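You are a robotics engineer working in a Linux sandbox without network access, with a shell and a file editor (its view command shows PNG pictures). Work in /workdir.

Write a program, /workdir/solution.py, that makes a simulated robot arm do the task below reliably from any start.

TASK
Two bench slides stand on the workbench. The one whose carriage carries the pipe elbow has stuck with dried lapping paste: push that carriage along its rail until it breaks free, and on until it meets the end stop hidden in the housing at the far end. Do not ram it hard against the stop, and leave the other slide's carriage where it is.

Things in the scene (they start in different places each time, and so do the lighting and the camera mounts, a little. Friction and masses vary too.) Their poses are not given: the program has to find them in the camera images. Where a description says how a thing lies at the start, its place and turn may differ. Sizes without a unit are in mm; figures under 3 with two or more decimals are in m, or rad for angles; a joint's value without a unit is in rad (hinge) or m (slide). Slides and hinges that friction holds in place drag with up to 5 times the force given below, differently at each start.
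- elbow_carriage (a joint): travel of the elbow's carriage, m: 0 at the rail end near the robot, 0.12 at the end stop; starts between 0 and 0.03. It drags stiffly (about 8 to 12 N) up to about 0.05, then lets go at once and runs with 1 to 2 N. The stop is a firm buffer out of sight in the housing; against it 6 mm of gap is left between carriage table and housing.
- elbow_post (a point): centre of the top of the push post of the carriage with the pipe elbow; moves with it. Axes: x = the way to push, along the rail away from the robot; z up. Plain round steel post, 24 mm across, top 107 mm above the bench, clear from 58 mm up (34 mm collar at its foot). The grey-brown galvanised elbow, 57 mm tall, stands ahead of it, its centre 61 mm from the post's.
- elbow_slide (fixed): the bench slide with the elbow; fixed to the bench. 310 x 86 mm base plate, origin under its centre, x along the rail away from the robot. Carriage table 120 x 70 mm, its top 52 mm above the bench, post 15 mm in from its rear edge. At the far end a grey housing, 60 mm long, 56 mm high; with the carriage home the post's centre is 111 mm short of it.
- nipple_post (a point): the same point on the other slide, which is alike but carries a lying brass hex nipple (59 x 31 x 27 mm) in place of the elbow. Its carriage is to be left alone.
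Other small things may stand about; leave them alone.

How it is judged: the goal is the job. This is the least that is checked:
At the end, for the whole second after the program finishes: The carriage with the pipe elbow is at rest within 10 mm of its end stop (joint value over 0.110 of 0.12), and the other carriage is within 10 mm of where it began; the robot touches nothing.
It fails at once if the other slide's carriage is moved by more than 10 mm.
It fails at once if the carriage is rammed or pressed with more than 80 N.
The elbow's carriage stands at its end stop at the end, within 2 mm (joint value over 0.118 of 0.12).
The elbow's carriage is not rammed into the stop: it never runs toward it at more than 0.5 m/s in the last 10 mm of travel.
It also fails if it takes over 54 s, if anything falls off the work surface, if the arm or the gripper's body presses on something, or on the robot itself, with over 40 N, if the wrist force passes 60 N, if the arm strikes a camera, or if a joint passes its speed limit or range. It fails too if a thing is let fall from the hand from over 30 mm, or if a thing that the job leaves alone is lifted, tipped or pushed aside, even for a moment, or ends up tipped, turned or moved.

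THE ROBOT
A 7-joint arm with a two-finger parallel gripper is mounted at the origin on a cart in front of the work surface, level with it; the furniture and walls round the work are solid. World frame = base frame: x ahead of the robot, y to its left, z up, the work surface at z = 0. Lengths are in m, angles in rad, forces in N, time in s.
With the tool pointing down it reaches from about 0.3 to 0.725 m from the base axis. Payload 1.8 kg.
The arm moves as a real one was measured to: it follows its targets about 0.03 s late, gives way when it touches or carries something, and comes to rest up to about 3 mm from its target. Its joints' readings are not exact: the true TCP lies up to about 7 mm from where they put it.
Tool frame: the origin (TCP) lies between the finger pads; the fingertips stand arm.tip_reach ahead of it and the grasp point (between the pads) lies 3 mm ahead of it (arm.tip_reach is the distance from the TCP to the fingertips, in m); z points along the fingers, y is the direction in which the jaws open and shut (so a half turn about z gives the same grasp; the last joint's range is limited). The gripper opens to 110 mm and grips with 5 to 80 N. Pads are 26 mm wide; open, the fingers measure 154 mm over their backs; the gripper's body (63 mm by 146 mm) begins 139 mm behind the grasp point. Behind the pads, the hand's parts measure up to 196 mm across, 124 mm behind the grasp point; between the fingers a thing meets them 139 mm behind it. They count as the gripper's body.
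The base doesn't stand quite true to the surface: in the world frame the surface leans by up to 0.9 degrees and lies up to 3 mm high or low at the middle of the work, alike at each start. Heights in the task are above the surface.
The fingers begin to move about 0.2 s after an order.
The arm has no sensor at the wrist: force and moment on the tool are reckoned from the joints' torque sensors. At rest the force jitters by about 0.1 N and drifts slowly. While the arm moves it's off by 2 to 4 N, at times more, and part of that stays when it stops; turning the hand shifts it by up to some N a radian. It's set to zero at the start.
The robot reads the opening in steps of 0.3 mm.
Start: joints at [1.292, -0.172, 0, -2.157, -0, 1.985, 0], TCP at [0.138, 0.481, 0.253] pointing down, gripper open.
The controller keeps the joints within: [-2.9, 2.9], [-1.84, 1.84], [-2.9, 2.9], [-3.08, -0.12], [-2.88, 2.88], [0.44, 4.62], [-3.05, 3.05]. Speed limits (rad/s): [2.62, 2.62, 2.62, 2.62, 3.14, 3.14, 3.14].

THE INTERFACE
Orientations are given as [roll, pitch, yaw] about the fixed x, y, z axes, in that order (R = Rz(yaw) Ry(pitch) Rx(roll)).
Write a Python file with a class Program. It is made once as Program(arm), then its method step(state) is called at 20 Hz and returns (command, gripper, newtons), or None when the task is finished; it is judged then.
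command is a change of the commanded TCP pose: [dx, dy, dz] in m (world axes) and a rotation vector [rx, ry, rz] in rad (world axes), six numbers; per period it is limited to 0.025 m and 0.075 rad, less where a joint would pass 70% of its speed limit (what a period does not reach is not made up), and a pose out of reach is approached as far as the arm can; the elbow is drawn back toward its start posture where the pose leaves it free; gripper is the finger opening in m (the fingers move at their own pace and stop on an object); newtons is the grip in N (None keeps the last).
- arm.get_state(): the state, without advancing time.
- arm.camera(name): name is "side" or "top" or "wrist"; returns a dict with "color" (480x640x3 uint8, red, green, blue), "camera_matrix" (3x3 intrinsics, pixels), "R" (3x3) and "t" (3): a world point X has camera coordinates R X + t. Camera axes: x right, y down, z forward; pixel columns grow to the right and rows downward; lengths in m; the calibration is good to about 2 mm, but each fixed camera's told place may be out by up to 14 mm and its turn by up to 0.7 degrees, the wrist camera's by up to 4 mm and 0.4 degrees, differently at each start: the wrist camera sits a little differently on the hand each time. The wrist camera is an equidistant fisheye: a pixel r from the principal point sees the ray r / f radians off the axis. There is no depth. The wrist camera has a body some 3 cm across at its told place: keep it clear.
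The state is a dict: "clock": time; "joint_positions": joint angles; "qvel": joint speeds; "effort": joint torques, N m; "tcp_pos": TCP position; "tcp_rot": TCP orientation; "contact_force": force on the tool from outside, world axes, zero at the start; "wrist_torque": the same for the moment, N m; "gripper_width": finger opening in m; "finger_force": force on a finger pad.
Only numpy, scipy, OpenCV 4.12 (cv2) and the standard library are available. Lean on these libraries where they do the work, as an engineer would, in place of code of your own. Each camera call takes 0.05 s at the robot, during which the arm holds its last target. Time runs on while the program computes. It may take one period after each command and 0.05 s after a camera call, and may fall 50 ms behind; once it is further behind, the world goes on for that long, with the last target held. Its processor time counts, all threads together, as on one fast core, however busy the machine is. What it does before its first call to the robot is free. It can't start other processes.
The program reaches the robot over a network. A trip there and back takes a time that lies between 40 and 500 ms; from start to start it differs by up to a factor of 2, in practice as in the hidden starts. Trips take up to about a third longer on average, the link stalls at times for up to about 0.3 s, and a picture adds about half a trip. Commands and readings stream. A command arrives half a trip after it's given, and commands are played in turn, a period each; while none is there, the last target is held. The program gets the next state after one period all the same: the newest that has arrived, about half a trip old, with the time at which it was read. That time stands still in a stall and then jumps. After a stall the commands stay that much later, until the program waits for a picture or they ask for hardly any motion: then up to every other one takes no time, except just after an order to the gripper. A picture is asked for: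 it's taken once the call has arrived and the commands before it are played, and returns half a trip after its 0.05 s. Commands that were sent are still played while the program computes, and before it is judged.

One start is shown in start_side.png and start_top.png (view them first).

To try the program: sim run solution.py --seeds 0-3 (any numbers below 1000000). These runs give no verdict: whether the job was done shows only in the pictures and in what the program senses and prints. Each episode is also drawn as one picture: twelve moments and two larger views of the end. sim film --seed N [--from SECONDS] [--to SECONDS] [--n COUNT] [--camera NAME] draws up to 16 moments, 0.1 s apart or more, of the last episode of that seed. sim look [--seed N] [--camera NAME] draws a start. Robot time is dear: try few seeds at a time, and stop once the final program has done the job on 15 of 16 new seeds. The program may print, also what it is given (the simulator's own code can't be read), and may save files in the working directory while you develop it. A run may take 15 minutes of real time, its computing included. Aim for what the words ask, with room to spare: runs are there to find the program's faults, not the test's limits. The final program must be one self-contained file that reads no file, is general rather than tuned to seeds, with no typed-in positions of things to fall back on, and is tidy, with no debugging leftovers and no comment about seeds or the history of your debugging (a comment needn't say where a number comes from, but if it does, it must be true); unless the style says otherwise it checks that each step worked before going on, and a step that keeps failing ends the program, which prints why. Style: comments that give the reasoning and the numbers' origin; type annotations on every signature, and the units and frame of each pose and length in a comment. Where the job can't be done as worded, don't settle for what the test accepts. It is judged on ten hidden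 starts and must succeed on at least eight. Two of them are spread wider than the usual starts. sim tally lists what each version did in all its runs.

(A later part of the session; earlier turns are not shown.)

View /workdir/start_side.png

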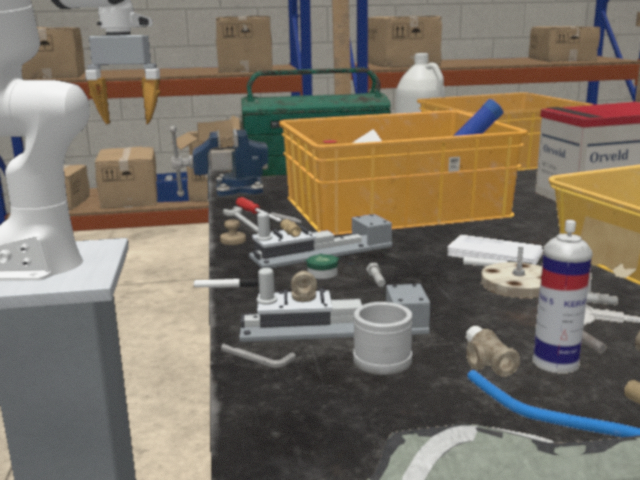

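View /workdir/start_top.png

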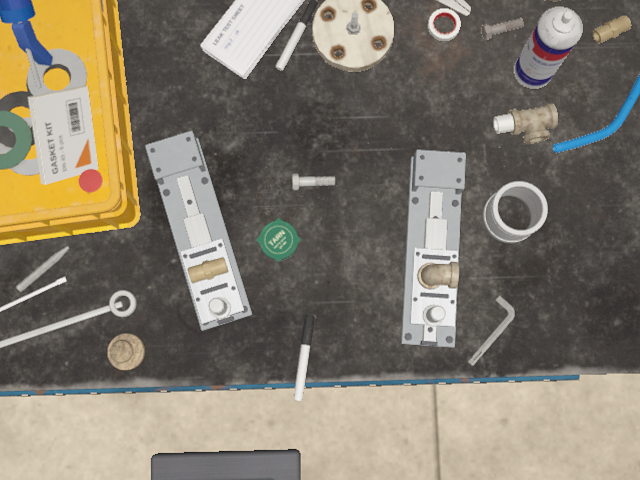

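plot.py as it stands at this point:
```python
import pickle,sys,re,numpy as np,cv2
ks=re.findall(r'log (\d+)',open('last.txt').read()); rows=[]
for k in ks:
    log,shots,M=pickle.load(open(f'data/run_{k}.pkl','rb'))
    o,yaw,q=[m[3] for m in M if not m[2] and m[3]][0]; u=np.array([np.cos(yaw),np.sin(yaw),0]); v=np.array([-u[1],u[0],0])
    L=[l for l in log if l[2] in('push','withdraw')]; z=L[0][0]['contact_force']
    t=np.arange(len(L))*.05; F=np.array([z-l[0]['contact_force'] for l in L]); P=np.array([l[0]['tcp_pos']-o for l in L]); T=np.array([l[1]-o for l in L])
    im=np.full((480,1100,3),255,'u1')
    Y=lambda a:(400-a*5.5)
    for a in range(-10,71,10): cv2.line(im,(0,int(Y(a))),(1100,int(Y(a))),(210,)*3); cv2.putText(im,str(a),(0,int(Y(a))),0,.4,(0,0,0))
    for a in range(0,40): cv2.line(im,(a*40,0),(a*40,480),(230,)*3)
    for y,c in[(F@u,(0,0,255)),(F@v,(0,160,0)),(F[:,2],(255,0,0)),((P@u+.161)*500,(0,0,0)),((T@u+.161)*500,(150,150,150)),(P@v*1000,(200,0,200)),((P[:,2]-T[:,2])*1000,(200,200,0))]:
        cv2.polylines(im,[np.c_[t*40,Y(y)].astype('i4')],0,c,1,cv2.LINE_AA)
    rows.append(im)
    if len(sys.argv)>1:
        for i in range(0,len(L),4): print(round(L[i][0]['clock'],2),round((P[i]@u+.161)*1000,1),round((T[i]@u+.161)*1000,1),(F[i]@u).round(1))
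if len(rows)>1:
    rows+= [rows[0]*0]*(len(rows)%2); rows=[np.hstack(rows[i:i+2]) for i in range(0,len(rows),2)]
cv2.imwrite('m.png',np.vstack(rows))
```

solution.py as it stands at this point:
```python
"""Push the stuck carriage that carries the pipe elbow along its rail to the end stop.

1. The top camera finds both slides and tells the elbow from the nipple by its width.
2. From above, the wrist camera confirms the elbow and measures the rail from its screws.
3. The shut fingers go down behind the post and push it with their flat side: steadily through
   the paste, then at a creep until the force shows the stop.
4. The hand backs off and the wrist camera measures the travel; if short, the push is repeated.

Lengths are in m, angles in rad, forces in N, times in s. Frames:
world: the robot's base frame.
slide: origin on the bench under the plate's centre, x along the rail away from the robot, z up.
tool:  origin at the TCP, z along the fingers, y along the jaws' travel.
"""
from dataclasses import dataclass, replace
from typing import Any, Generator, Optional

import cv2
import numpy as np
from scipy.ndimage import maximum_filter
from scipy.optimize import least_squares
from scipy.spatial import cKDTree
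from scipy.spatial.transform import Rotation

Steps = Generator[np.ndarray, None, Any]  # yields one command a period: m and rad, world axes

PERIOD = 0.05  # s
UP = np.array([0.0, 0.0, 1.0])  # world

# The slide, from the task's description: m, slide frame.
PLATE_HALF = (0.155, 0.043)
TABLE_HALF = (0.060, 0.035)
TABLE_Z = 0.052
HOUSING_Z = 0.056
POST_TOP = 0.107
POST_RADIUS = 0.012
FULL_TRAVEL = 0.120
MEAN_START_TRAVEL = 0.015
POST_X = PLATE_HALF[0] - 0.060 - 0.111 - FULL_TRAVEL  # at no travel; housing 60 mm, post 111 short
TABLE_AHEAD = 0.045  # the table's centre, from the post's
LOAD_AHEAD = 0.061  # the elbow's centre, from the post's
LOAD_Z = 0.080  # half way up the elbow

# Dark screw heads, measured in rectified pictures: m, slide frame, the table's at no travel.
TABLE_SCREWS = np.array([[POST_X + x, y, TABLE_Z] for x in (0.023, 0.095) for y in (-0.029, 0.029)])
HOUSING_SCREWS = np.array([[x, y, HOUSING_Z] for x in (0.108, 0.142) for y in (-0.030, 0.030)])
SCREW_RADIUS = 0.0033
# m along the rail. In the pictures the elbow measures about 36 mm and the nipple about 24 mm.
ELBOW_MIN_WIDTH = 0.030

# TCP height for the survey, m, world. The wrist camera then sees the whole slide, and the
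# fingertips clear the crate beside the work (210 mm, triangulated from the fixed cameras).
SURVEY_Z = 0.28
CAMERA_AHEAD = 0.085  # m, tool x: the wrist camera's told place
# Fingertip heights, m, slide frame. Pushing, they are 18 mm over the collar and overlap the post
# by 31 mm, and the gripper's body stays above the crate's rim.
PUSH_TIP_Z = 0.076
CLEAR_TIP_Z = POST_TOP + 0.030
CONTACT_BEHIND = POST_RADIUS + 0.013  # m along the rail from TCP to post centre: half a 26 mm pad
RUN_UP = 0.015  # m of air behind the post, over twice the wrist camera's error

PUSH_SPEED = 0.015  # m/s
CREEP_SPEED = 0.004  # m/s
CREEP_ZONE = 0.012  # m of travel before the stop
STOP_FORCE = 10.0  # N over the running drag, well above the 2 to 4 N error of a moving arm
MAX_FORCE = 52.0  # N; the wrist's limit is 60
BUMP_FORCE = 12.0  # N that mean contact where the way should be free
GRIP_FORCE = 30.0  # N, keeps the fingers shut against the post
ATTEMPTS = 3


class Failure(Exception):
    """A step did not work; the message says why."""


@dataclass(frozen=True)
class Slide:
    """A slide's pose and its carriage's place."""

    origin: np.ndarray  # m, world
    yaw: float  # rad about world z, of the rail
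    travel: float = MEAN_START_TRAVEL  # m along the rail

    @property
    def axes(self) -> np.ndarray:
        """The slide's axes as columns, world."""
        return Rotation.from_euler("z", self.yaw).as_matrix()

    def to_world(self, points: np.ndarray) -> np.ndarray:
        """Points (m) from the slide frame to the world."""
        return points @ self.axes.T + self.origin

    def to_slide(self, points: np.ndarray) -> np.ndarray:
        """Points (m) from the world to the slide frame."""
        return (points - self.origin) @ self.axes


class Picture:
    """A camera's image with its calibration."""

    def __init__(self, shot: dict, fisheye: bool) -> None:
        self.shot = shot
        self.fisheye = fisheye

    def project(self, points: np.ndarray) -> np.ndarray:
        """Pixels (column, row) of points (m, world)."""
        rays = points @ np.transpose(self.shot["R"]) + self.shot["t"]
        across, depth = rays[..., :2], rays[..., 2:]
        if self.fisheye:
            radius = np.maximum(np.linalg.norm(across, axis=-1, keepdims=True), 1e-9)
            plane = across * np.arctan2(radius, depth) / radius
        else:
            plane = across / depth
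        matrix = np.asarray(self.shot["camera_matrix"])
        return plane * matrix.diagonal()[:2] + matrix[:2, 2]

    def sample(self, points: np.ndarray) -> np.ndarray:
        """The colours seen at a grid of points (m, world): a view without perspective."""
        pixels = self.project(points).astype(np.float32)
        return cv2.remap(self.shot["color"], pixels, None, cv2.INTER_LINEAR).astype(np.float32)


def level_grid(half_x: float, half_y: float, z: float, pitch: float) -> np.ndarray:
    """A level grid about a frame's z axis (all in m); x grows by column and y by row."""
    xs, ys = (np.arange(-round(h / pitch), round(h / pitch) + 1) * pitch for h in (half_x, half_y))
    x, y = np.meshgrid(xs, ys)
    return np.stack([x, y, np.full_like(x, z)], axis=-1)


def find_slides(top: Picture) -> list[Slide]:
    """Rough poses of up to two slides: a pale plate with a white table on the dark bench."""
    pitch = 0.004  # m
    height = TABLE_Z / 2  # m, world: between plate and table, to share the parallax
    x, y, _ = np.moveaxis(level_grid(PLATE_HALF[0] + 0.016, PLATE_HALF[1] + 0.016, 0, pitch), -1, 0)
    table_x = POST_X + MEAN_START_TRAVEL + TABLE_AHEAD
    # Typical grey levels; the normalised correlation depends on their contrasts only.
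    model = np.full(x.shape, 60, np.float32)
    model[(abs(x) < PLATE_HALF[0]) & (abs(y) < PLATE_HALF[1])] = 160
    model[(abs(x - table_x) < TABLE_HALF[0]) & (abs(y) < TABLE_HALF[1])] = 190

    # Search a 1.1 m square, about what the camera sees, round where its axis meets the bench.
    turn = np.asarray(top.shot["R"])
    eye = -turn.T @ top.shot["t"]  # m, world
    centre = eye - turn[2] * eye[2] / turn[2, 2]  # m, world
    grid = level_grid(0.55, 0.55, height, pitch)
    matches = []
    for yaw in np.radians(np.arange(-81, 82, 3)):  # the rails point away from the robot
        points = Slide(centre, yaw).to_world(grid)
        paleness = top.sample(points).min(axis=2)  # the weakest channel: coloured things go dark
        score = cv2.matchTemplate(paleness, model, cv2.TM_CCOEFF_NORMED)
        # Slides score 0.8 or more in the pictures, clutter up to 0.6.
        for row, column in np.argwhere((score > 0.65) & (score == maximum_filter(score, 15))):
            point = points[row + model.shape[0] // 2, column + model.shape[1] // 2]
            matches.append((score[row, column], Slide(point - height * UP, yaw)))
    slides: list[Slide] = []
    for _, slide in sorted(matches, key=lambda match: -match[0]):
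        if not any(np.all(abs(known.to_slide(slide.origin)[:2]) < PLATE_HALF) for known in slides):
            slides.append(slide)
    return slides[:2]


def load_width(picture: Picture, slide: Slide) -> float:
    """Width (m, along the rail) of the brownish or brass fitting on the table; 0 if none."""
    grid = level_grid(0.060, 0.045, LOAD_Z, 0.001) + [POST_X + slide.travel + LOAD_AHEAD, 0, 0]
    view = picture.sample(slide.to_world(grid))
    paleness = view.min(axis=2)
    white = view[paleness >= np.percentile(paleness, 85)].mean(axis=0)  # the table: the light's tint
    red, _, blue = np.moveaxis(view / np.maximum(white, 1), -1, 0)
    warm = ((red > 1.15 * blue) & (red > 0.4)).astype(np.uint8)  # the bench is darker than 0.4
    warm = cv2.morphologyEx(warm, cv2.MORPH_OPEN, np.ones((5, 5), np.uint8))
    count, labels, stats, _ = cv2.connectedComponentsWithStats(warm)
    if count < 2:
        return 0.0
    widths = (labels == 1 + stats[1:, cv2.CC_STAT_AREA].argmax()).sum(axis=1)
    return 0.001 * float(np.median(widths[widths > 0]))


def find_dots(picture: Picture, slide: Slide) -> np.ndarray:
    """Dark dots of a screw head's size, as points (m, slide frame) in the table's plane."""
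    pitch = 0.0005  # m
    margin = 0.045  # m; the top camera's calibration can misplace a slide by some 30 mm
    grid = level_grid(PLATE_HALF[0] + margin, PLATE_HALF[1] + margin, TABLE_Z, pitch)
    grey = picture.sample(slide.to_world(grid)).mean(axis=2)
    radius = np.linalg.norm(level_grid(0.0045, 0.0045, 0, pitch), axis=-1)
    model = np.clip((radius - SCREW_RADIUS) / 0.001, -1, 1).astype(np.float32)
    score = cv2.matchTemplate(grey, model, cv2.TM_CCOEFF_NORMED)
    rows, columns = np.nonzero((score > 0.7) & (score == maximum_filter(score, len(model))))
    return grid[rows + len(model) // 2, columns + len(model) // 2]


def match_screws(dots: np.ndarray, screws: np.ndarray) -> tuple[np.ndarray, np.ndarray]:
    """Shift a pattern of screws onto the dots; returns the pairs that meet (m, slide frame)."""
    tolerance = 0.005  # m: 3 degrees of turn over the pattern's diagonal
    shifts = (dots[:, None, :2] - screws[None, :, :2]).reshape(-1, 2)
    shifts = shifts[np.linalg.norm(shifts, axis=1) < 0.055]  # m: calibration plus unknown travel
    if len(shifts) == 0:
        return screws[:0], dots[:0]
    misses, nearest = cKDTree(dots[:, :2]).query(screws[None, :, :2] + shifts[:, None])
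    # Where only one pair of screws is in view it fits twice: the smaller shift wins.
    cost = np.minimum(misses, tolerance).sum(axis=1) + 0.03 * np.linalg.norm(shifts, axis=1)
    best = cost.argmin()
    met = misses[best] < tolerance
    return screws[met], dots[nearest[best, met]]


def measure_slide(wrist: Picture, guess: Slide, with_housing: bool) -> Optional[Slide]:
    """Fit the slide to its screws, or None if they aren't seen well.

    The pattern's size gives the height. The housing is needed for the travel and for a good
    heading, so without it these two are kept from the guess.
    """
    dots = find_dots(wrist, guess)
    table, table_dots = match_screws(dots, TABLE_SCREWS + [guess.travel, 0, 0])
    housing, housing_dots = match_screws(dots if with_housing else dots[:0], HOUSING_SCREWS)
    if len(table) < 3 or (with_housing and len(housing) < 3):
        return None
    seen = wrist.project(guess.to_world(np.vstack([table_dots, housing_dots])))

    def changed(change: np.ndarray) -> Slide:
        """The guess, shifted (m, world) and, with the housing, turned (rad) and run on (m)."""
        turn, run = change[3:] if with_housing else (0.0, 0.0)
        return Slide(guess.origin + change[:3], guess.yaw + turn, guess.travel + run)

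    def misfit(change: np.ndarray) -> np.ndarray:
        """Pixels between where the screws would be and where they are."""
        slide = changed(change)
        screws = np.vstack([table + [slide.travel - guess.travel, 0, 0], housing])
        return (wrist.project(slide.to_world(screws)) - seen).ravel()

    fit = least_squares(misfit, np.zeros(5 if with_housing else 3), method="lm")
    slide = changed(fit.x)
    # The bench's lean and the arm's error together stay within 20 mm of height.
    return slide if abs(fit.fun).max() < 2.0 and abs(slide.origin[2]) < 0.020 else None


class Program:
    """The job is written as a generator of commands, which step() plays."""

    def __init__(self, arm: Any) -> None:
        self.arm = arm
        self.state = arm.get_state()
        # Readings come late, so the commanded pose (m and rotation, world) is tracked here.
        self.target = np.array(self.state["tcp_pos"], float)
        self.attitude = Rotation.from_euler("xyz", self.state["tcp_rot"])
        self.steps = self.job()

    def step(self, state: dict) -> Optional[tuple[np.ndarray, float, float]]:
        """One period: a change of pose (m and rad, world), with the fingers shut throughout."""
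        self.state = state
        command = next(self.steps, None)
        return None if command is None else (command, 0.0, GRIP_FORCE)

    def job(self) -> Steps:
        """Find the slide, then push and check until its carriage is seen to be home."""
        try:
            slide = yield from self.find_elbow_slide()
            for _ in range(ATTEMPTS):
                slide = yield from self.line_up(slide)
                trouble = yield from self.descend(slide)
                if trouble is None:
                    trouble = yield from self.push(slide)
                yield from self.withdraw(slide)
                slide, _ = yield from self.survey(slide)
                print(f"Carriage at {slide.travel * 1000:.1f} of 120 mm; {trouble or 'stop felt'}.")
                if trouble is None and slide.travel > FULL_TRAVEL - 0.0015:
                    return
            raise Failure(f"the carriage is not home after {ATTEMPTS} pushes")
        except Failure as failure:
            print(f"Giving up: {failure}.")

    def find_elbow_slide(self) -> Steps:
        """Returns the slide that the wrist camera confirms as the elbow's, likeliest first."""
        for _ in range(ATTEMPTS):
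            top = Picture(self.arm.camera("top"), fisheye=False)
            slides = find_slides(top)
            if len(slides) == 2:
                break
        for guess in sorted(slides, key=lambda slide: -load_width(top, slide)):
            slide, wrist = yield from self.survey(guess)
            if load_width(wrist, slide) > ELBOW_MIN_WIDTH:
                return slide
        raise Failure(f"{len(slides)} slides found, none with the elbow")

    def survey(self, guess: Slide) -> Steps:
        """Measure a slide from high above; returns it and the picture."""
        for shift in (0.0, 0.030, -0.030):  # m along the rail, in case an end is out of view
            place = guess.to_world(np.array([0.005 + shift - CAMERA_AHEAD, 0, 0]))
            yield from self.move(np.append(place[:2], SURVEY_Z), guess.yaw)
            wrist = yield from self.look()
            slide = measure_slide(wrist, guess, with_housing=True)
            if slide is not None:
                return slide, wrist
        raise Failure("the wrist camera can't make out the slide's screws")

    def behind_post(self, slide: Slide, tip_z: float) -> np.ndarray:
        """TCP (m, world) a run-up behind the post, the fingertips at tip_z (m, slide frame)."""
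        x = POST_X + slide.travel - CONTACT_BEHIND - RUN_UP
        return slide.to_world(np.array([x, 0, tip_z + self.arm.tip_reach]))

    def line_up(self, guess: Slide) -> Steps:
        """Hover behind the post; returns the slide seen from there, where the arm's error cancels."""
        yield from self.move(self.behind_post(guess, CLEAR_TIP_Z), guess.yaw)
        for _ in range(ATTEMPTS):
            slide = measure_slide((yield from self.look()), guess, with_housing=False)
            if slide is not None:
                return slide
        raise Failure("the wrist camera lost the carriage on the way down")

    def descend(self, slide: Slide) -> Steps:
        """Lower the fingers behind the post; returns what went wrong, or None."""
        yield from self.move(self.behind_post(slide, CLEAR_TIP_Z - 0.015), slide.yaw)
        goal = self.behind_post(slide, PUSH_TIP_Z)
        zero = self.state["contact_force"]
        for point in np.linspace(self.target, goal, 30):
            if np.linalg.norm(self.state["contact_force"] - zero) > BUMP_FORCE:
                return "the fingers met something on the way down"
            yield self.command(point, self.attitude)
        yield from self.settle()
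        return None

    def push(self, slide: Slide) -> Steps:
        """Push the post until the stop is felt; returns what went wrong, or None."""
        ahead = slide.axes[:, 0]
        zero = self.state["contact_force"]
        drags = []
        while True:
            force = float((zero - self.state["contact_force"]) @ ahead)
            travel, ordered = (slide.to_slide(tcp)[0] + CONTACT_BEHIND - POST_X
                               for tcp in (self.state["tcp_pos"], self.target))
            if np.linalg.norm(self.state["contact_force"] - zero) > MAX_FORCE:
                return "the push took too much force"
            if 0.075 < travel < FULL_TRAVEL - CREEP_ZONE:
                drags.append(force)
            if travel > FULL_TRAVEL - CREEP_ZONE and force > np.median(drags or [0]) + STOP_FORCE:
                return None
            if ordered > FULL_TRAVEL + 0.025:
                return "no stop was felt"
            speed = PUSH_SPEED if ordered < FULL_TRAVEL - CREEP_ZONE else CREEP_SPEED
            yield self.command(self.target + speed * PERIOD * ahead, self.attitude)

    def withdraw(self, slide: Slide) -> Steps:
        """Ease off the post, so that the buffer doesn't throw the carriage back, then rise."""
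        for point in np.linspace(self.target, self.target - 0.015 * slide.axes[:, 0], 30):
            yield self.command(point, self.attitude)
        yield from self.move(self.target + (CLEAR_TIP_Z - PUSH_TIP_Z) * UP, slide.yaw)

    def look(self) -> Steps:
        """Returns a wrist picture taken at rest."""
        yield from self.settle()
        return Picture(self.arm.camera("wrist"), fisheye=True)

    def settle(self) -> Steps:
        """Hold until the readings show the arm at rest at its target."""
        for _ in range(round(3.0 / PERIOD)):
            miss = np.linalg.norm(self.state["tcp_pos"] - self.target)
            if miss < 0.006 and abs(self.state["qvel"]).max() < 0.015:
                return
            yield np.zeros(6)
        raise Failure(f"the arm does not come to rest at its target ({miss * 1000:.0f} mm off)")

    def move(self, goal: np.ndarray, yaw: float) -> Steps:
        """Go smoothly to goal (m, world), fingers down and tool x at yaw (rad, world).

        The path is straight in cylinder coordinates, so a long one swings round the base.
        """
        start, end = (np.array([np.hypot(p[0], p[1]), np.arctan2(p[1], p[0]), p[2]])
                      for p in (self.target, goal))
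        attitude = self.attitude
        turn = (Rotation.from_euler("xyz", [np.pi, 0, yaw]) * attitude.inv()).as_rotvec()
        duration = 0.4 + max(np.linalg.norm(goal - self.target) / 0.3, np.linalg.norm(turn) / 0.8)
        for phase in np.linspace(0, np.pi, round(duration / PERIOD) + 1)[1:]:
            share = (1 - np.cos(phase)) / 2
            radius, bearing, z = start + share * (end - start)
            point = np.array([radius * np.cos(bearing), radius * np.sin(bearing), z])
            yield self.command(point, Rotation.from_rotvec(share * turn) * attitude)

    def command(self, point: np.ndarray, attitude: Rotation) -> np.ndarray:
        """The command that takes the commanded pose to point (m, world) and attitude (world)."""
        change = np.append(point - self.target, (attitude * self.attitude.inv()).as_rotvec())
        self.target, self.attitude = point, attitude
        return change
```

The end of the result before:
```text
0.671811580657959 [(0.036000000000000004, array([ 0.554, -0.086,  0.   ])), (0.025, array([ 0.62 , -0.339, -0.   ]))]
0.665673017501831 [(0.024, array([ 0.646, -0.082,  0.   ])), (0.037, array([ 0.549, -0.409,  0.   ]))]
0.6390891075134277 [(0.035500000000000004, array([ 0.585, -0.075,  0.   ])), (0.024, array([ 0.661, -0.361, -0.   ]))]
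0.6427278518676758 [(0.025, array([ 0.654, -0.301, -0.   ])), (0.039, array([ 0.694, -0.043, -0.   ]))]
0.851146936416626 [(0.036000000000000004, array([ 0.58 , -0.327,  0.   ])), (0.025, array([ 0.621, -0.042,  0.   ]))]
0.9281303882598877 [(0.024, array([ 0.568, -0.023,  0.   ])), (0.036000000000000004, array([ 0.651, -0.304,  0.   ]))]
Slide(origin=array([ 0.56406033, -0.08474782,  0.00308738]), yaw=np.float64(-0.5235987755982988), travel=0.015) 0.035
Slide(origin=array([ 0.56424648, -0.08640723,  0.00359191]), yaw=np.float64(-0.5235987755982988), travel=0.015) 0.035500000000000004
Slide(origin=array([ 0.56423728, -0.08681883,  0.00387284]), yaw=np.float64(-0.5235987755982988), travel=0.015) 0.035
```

```bash
cd /workdir; cat solution.py wrap.txt > dev.py; sim run dev.py --seeds 4 | tee last.txt; python3 plot.py v
```

View /workdir/m.png

```text
seed 4: ran (10.64 s, 0.53 s of it while the program computed)
  peaks (forces smoothed over 0.04 s; joint_speed as a share of its limit): {'wrist_N': 2.07, 'joint_speed': 0.3}
  printed:
      width 0.036  width 0.025  meas (array([ 0.5642, -0.0839,  0.0027]), -0.5006, 0.0159)
      width 0.036Giving up: the arm does not come to rest at its target (1 mm off).
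      log 107059367
seed 4 drawn, picture: /workdir/pics/film_8_4.png
1 run
Traceback (most recent call last):
  File "/workdir/plot.py", line 5, in <module>
    o,yaw,q=[m[3] for m in M if not m[2] and m[3]][0]; u=np.array([np.cos(yaw),np.sin(yaw),0]); v=np.array([-u[1],u[0],0])
            ~~~~~~~~~~~~~~~~~~~~~~~~~~~~~~~~~~~~~~^^^
IndexError: list index out of range
```

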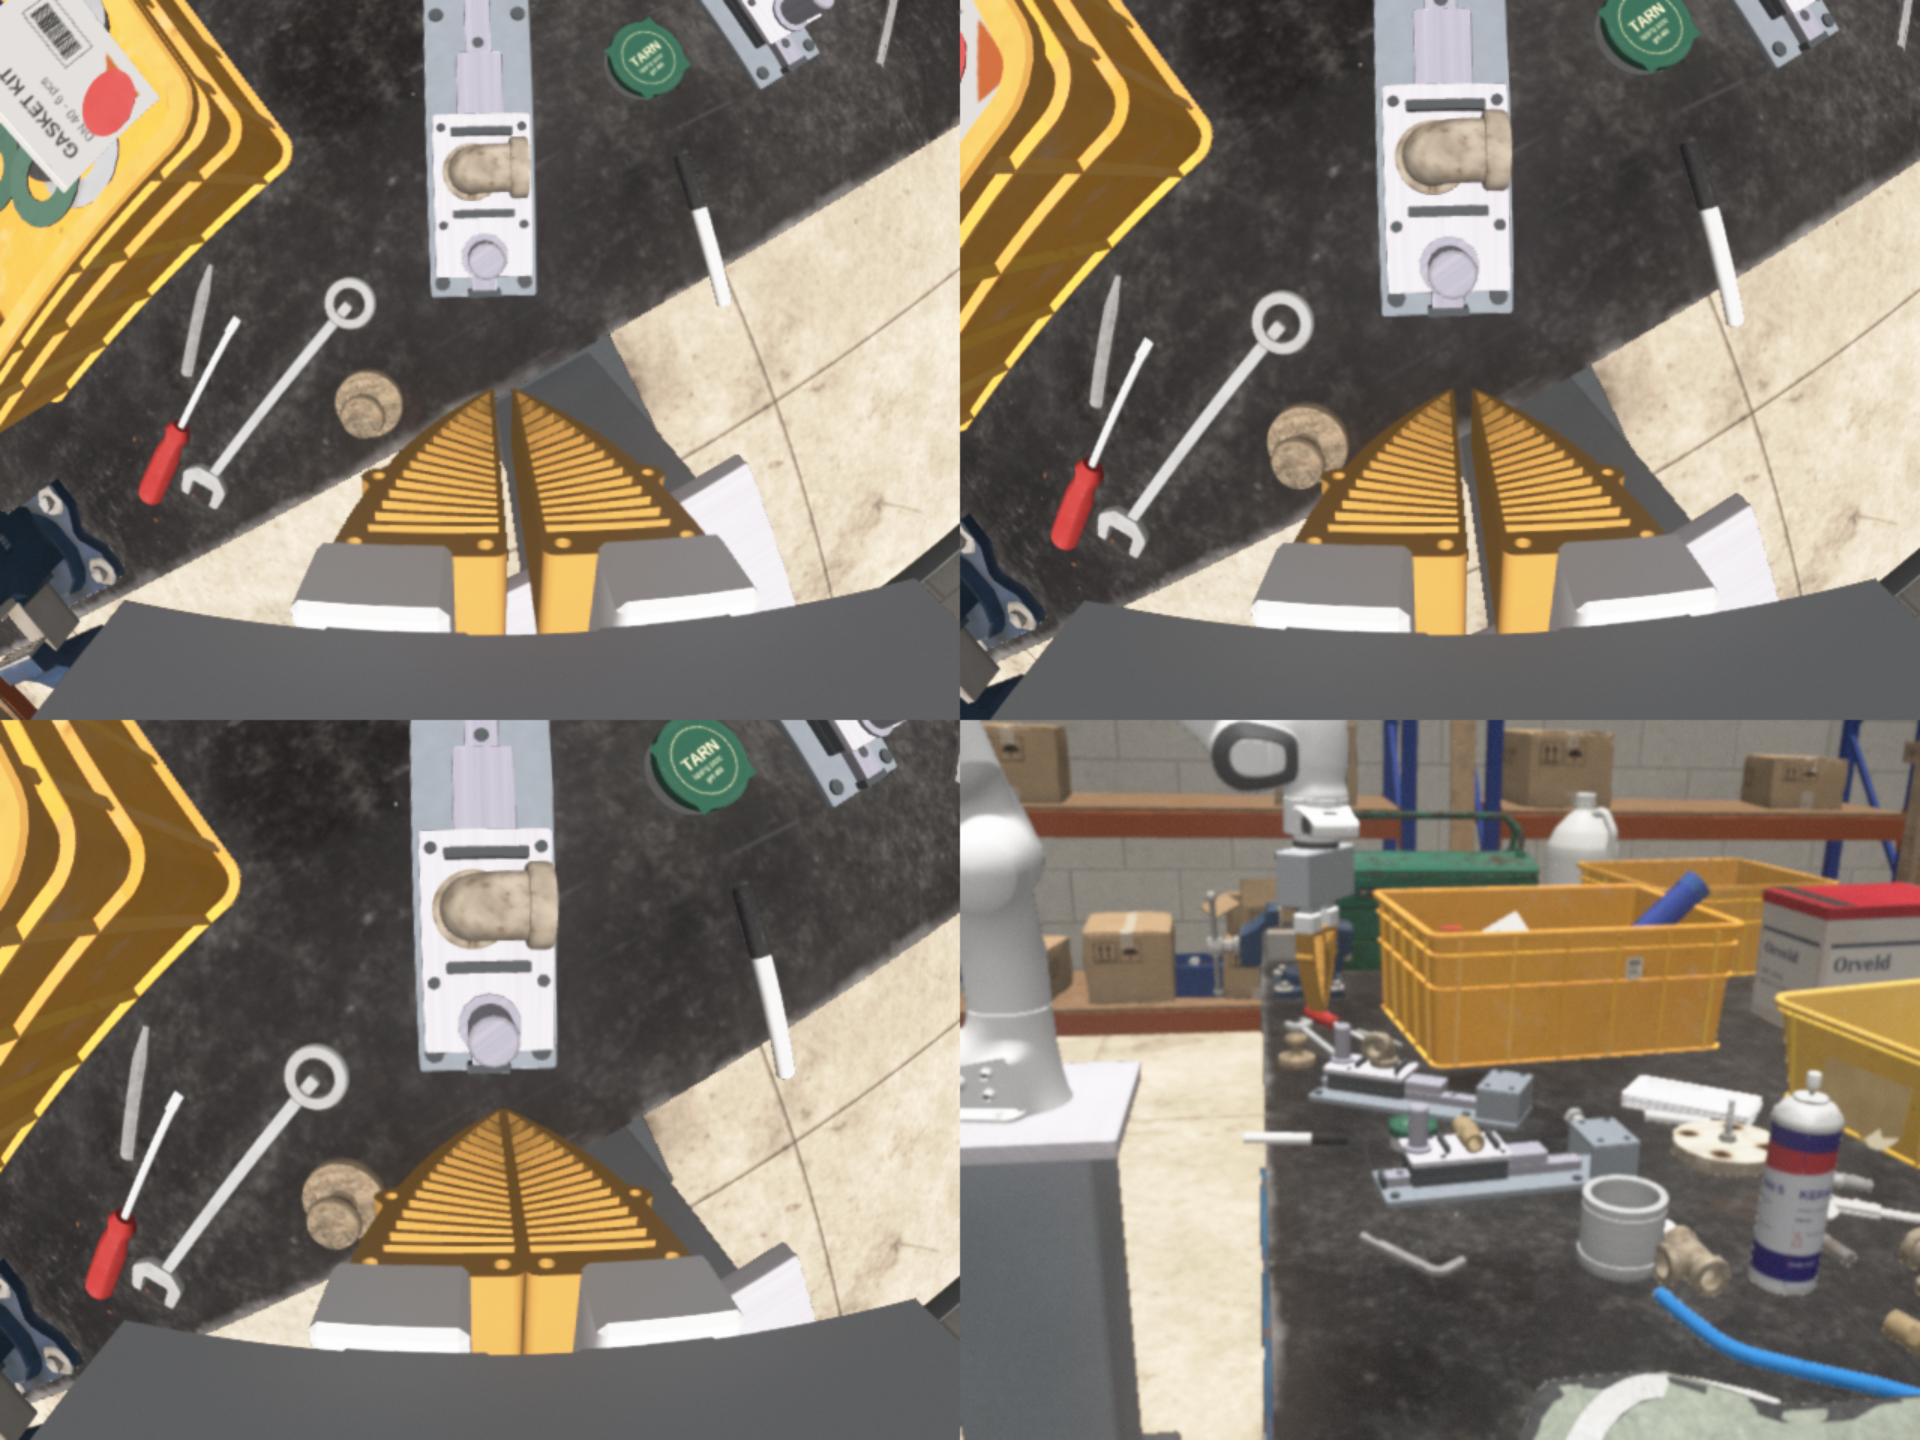

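```bash
cd /workdir; python3 -c "
import pickle,numpy as np
np.set_printoptions(suppress=True,linewidth=200)
log,_,_=pickle.load(open('data/run_107059367.pkl','rb'))
for s,t,n in log[50::4]: print(round(s['clock'],2),n,((s['tcp_pos']-t)*1000).round(1),s['qvel'].round(3),s['joint_positions'].round(2),s['contact_force'].round(1))
"
```

```text
3.45 find_elbow_slide [ 3.6 67.7 -3.6] [-0.427 -0.037 -0.066  0.003 -0.027 -0.029  0.163] [ 0.5  -0.24 -0.42 -2.15 -0.1   1.92  0.47] [2.2 3.6 0.4]
3.65 find_elbow_slide [ 3.1 29.3 -1.9] [-0.33  -0.016 -0.002  0.005 -0.006 -0.019  0.098] [ 0.42 -0.25 -0.42 -2.15 -0.1   1.92  0.5 ] [ 2.2  4.5 -0.4]
3.85 find_elbow_slide [ 1.3  4.8 -1.1] [-0.238  0.001  0.081 -0.001 -0.002 -0.007  0.023] [ 0.37 -0.25 -0.42 -2.15 -0.1   1.92  0.51] [ 2.4  3.9 -0.5]
3.97 find_elbow_slide [ 0.5 -1.  -0.5] [-0.17  -0.001  0.131 -0.002  0.004 -0.009  0.001] [ 0.35 -0.25 -0.4  -2.15 -0.1   1.92  0.51] [1.8 3.5 0.2]
4.25 find_elbow_slide [0.  0.5 0.5] [-0.057  0.008  0.036 -0.001  0.007 -0.001 -0.018] [ 0.31 -0.25 -0.37 -2.15 -0.1   1.92  0.51] [2.6 3.4 0.5]
5.26 line_up [ 7.3 -5.5 15.8] [ 0.001  0.003  0.001 -0.001  0.     0.001 -0.   ] [ 0.24 -0.24 -0.3  -2.15 -0.08  1.92  0.5 ] [2.4 3.7 0. ]
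5.46 line_up [ 26.7 -18.7  54.1] [-0.003  0.     0.003 -0.002  0.001  0.001  0.002] [ 0.24 -0.24 -0.3  -2.15 -0.08  1.92  0.5 ] [2.6 3.9 0.1]
5.66 line_up [ 44.3 -29.2  88.1] [-0.11  -0.051  0.161 -0.347  0.018  0.247 -0.   ] [ 0.23 -0.24 -0.29 -2.17 -0.08  1.93  0.49] [2.4 3.9 1.9]
5.86 line_up [ 40.2 -23.6  77.4] [-0.069 -0.19   0.169 -0.716 -0.     0.517  0.096] [ 0.21 -0.27 -0.26 -2.28 -0.08  2.01  0.51] [4.  3.1 1.5]
6.06 line_up [17.  -8.7 34.1] [-0.054 -0.091  0.148 -0.689 -0.     0.594  0.096] [ 0.2  -0.3  -0.22 -2.43 -0.08  2.13  0.53] [ 1.5  3.5 -0.3]
6.26 line_up [ 1.3 -0.   2.5] [-0.063 -0.024  0.094 -0.283 -0.001  0.278  0.031] [ 0.19 -0.31 -0.2  -2.53 -0.08  2.22  0.54] [1.2 4.  0.1]
6.46 line_up [ 0.1  0.1 -1.2] [-0.071 -0.019  0.059  0.032  0.016  0.002  0.001] [ 0.17 -0.31 -0.18 -2.54 -0.08  2.24  0.54] [ 2.1  4.5 -0.1]
6.66 line_up [ 0.3  0.2 -0. ] [-0.057 -0.003  0.064  0.001  0.028 -0.001 -0.012] [ 0.16 -0.31 -0.17 -2.54 -0.07  2.23  0.54] [1.9 3.2 0.4]
6.85 line_up [0.4 0.1 0.2] [-0.064 -0.001  0.054 -0.003  0.023 -0.    -0.023] [ 0.15 -0.31 -0.16 -2.54 -0.07  2.23  0.54] [2.9 3.3 0.3]
7.06 line_up [0.3 0.2 0.3] [-0.051 -0.001  0.051 -0.003  0.02  -0.002 -0.017] [ 0.14 -0.31 -0.15 -2.54 -0.06  2.23  0.53] [3.  3.1 0.3]
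7.26 line_up [0.2 0.1 0.4] [-0.051  0.001  0.049 -0.002  0.018 -0.001 -0.016] [ 0.13 -0.31 -0.14 -2.54 -0.06  2.23  0.53] [3.3 3.1 0.5]
7.46 line_up [0.1 0.2 0.4] [-0.046 -0.001  0.045 -0.002  0.017 -0.    -0.012] [ 0.12 -0.31 -0.13 -2.54 -0.05  2.23  0.53] [3.3 3.4 0.1]
7.66 line_up [0.  0.1 0.5] [-0.044 -0.002  0.042  0.001  0.017  0.002 -0.013] [ 0.11 -0.31 -0.12 -2.54 -0.05  2.23  0.53] [ 3.1  3.4 -0. ]
7.86 line_up [0.  0.2 0.6] [-0.039  0.001  0.04  -0.001  0.014 -0.005 -0.013] [ 0.1  -0.31 -0.11 -2.54 -0.05  2.23  0.52] [ 3.4  3.5 -0.6]
8.06 line_up [-0.   0.1  0.6] [-0.037 -0.001  0.04  -0.     0.016  0.    -0.013] [ 0.09 -0.31 -0.1  -2.54 -0.04  2.23  0.52] [ 3.6  3.9 -0.7]
8.26 line_up [-0.1  0.2  0.6] [-0.036  0.003  0.034  0.     0.014 -0.002 -0.013] [ 0.08 -0.31 -0.1  -2.54 -0.04  2.23  0.52] [ 3.7  4.3 -0.7]
8.46 line_up [-0.1  0.1  0.6] [-0.034 -0.001  0.034 -0.004  0.016 -0.002 -0.009] [ 0.08 -0.31 -0.09 -2.54 -0.04  2.23  0.52] [ 3.5  4.1 -0.6]
8.66 line_up [-0.1  0.1  0.6] [-0.03   0.001  0.028 -0.001  0.012 -0.001 -0.009] [ 0.07 -0.31 -0.08 -2.54 -0.04  2.23  0.52] [ 3.7  4.  -0.6]
8.86 line_up [-0.1  0.1  0.6] [-0.027  0.001  0.027  0.     0.011  0.001 -0.005] [ 0.07 -0.31 -0.08 -2.54 -0.03  2.23  0.51] [ 3.7  3.7 -0.8]
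```

```bash
cd /workdir; python3 - <<'E'
s=open('solution.py').read()
old=s[s.index('        for _ in range(round(3.0 / PERIOD)):'):s.index('        raise Failure(f"the arm does not come')]
s=s.replace(old,'''        since = self.state  # the reading from which the TCP has not moved
        for _ in range(round(3.0 / PERIOD)):
            miss = np.linalg.norm(self.state["tcp_pos"] - self.target)  # m; up to 3 mm is normal
            if miss > 0.005 or np.linalg.norm(self.state["tcp_pos"] - since["tcp_pos"]) > 0.0007:
                since = self.state
            elif self.state["clock"] - since["clock"] > 0.2:
                return
            yield np.zeros(6)
''')
open('solution.py','w').write(s)
E
cat solution.py wrap.txt > dev.py; sim run dev.py --seeds 4 | tee last.txt; rm m.png; python3 plot.py v
```

View /workdir/m.png

```text
seed 4: ran (33.73 s, 0.53 s of it while the program computed)
  peaks (forces smoothed over 0.04 s; joint_speed as a share of its limit): {'wrist_N': 16.56, 'joint_speed': 0.3}
  printed:
      width 0.036  width 0.025  meas (array([ 0.5641, -0.0837,  0.0033]), -0.5005, 0.016)
      width 0.035  meas (array([ 0.5641, -0.0848,  0.0033]), -0.5005, 0.016)
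      meas None
      meas None
      meas None
    Giving up: the wrist camera can't make out the slide's screws.
      log 107059367
seed 4 drawn, picture: /workdir/pics/film_9_4.png
1 run
10.26 0.5 1.8 0.0
10.46 0.5 4.8 0.1
10.66 0.5 7.8 0.0
10.85 2.6 10.8 0.1
11.06 5.9 13.8 -0.6
11.26 9.1 16.8 0.7
11.45 12.0 19.8 0.1
11.66 15.2 22.8 -0.4
11.86 15.9 25.8 2.3
12.06 16.3 28.8 5.8
12.26 17.9 31.8 7.6
12.45 21.2 34.8 7.3
12.66 24.8 37.8 7.1
12.86 27.9 40.8 6.9
13.06 31.0 43.8 7.3
13.26 34.0 46.8 6.1
13.46 37.0 49.8 6.6
13.66 40.0 52.8 6.7
13.86 43.0 55.8 5.9
14.06 45.9 58.8 6.4
14.26 49.5 61.8 4.6
14.46 54.2 64.8 2.9
14.66 56.9 67.8 3.4
14.86 60.3 70.8 3.7
15.06 63.2 73.8 2.8
15.26 66.3 76.8 2.7
15.46 69.3 79.8 4.1
15.66 72.3 82.8 3.2
15.86 75.3 85.8 3.8
16.06 78.3 88.8 3.5
16.26 81.3 91.8 4.1
16.46 84.3 94.8 3.4
16.66 87.3 97.8 3.4
16.86 90.3 100.8 3.4
17.06 93.3 103.8 4.3
17.26 96.3 106.8 3.2
17.46 99.3 108.7 2.9
17.67 102.4 109.5 3.1
17.86 105.2 110.3 3.5
18.05 105.7 111.1 3.5
18.26 106.5 111.9 2.6
18.46 107.3 112.7 2.6
18.66 108.1 113.5 3.3
18.86 108.9 114.3 3.7
19.06 109.7 115.1 3.1
19.26 110.5 115.9 3.4
19.46 111.3 116.7 3.7
19.67 112.1 117.5 3.6
19.86 112.9 118.3 4.2
20.06 113.7 119.1 3.7
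20.26 114.5 119.9 3.8
20.45 115.2 120.7 3.1
20.66 116.1 121.5 3.3
20.85 116.9 122.3 3.3
21.06 117.7 123.1 4.7
21.26 118.5 123.9 4.3
21.45 119.2 124.7 4.2
21.66 120.1 125.5 4.6
21.86 120.1 126.3 5.3
22.06 120.2 127.1 5.6
22.26 120.3 127.9 6.4
22.46 120.4 128.7 7.6
22.67 120.5 129.5 8.3
22.86 120.5 130.3 8.9
23.06 120.6 131.1 9.6
23.26 120.7 131.9 10.5
23.46 120.7 132.7 11.5
23.66 120.8 133.5 12.4
23.86 120.9 134.3 13.2
24.06 121.0 132.7 14.2
24.26 121.0 130.6 15.3
24.46 121.0 128.6 15.0
24.66 120.8 126.5 12.3
24.86 120.6 124.4 9.8
25.05 120.4 122.4 7.9
25.26 120.2 120.3 5.7
25.46 119.9 119.3 2.3
25.66 119.7 119.3 0.3
25.86 119.2 119.3 -1.2
```

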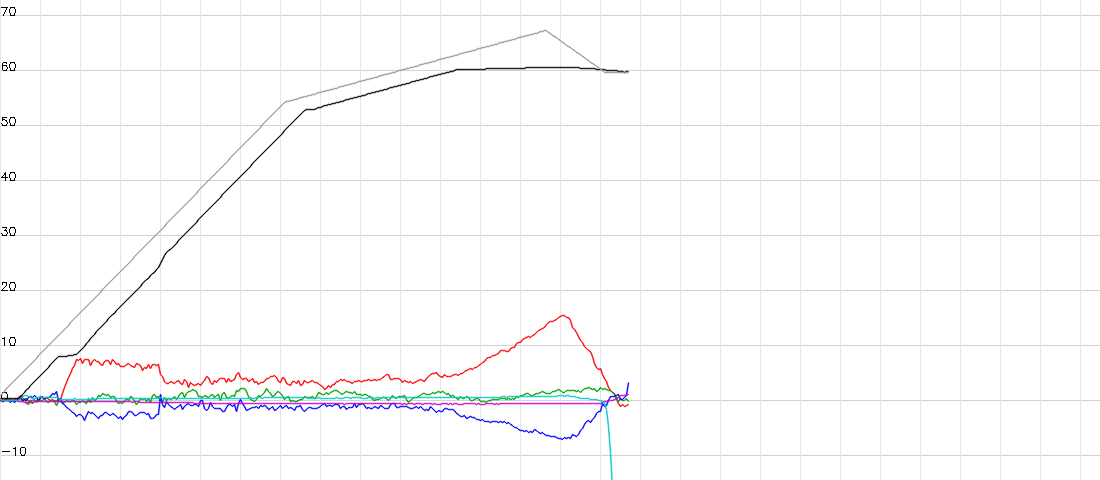

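```bash
cd /workdir; cat > dots.py <<'E'
from solution import *
import pickle,sys
log,shots,M=pickle.load(open(f'data/run_{sys.argv[1]}.pkl','rb')); out=[]
for c,g,h,r in M:
    p=Picture(c,True); g=Slide(*g); im=cv2.resize(c['color'][:300,170:470,::-1],None,fx=2,fy=2); d=find_dots(p,g)
    for u in p.project(g.to_world(d)): cv2.circle(im,(int((u[0]-170)*2+1),int(u[1]*2+1)),9,(0,0,255),1)
    print(measure_slide(p,g,h))
    for S in (TABLE_SCREWS+[g.travel,0,0],HOUSING_SCREWS):
        a,b=match_screws(d,S); print(((b-a)[:,:2]*1000).round(1).tolist())
    out.append(im)
out+=[im*0]*(-len(out)%3)
cv2.imwrite('m.png',np.vstack([np.hstack(out[i:i+3]) for i in range(0,len(out),3)]))
E
python3 dots.py 107059367
```

View /workdir/m.png

```text
Slide(origin=array([ 0.56412309, -0.08366061,  0.00327578]), yaw=np.float64(-0.5004999906657518), travel=np.float64(0.016003597598255436))
[[9.0, 4.5], [7.5, 5.0], [9.5, 6.5], [8.5, 6.5]]
[[10.5, 9.0], [9.5, 10.0], [11.0, 10.0], [10.0, 11.0]]
Slide(origin=array([ 0.56407874, -0.08477616,  0.00327578]), yaw=np.float64(-0.5004999906657518), travel=np.float64(0.016003597598255436))
[[0.5, -1.0], [0.5, -1.0], [0.5, -1.0], [0.5, -1.0]]
[]
None
[[32.0, 0.5], [32.0, 1.0]]
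[[1.0, 0.5], [1.5, 1.0], [1.5, 0.0], [2.0, 1.0]]
None
[[32.0, 0.5], [32.0, 0.5]]
[[1.0, 0.0], [1.5, 1.0], [1.5, 0.0], [1.5, 1.0]]
None
[[32.0, 1.0], [32.0, 1.0]]
[[1.0, 0.5], [1.5, 1.0], [1.5, 0.5], [2.0, 1.5]]
```

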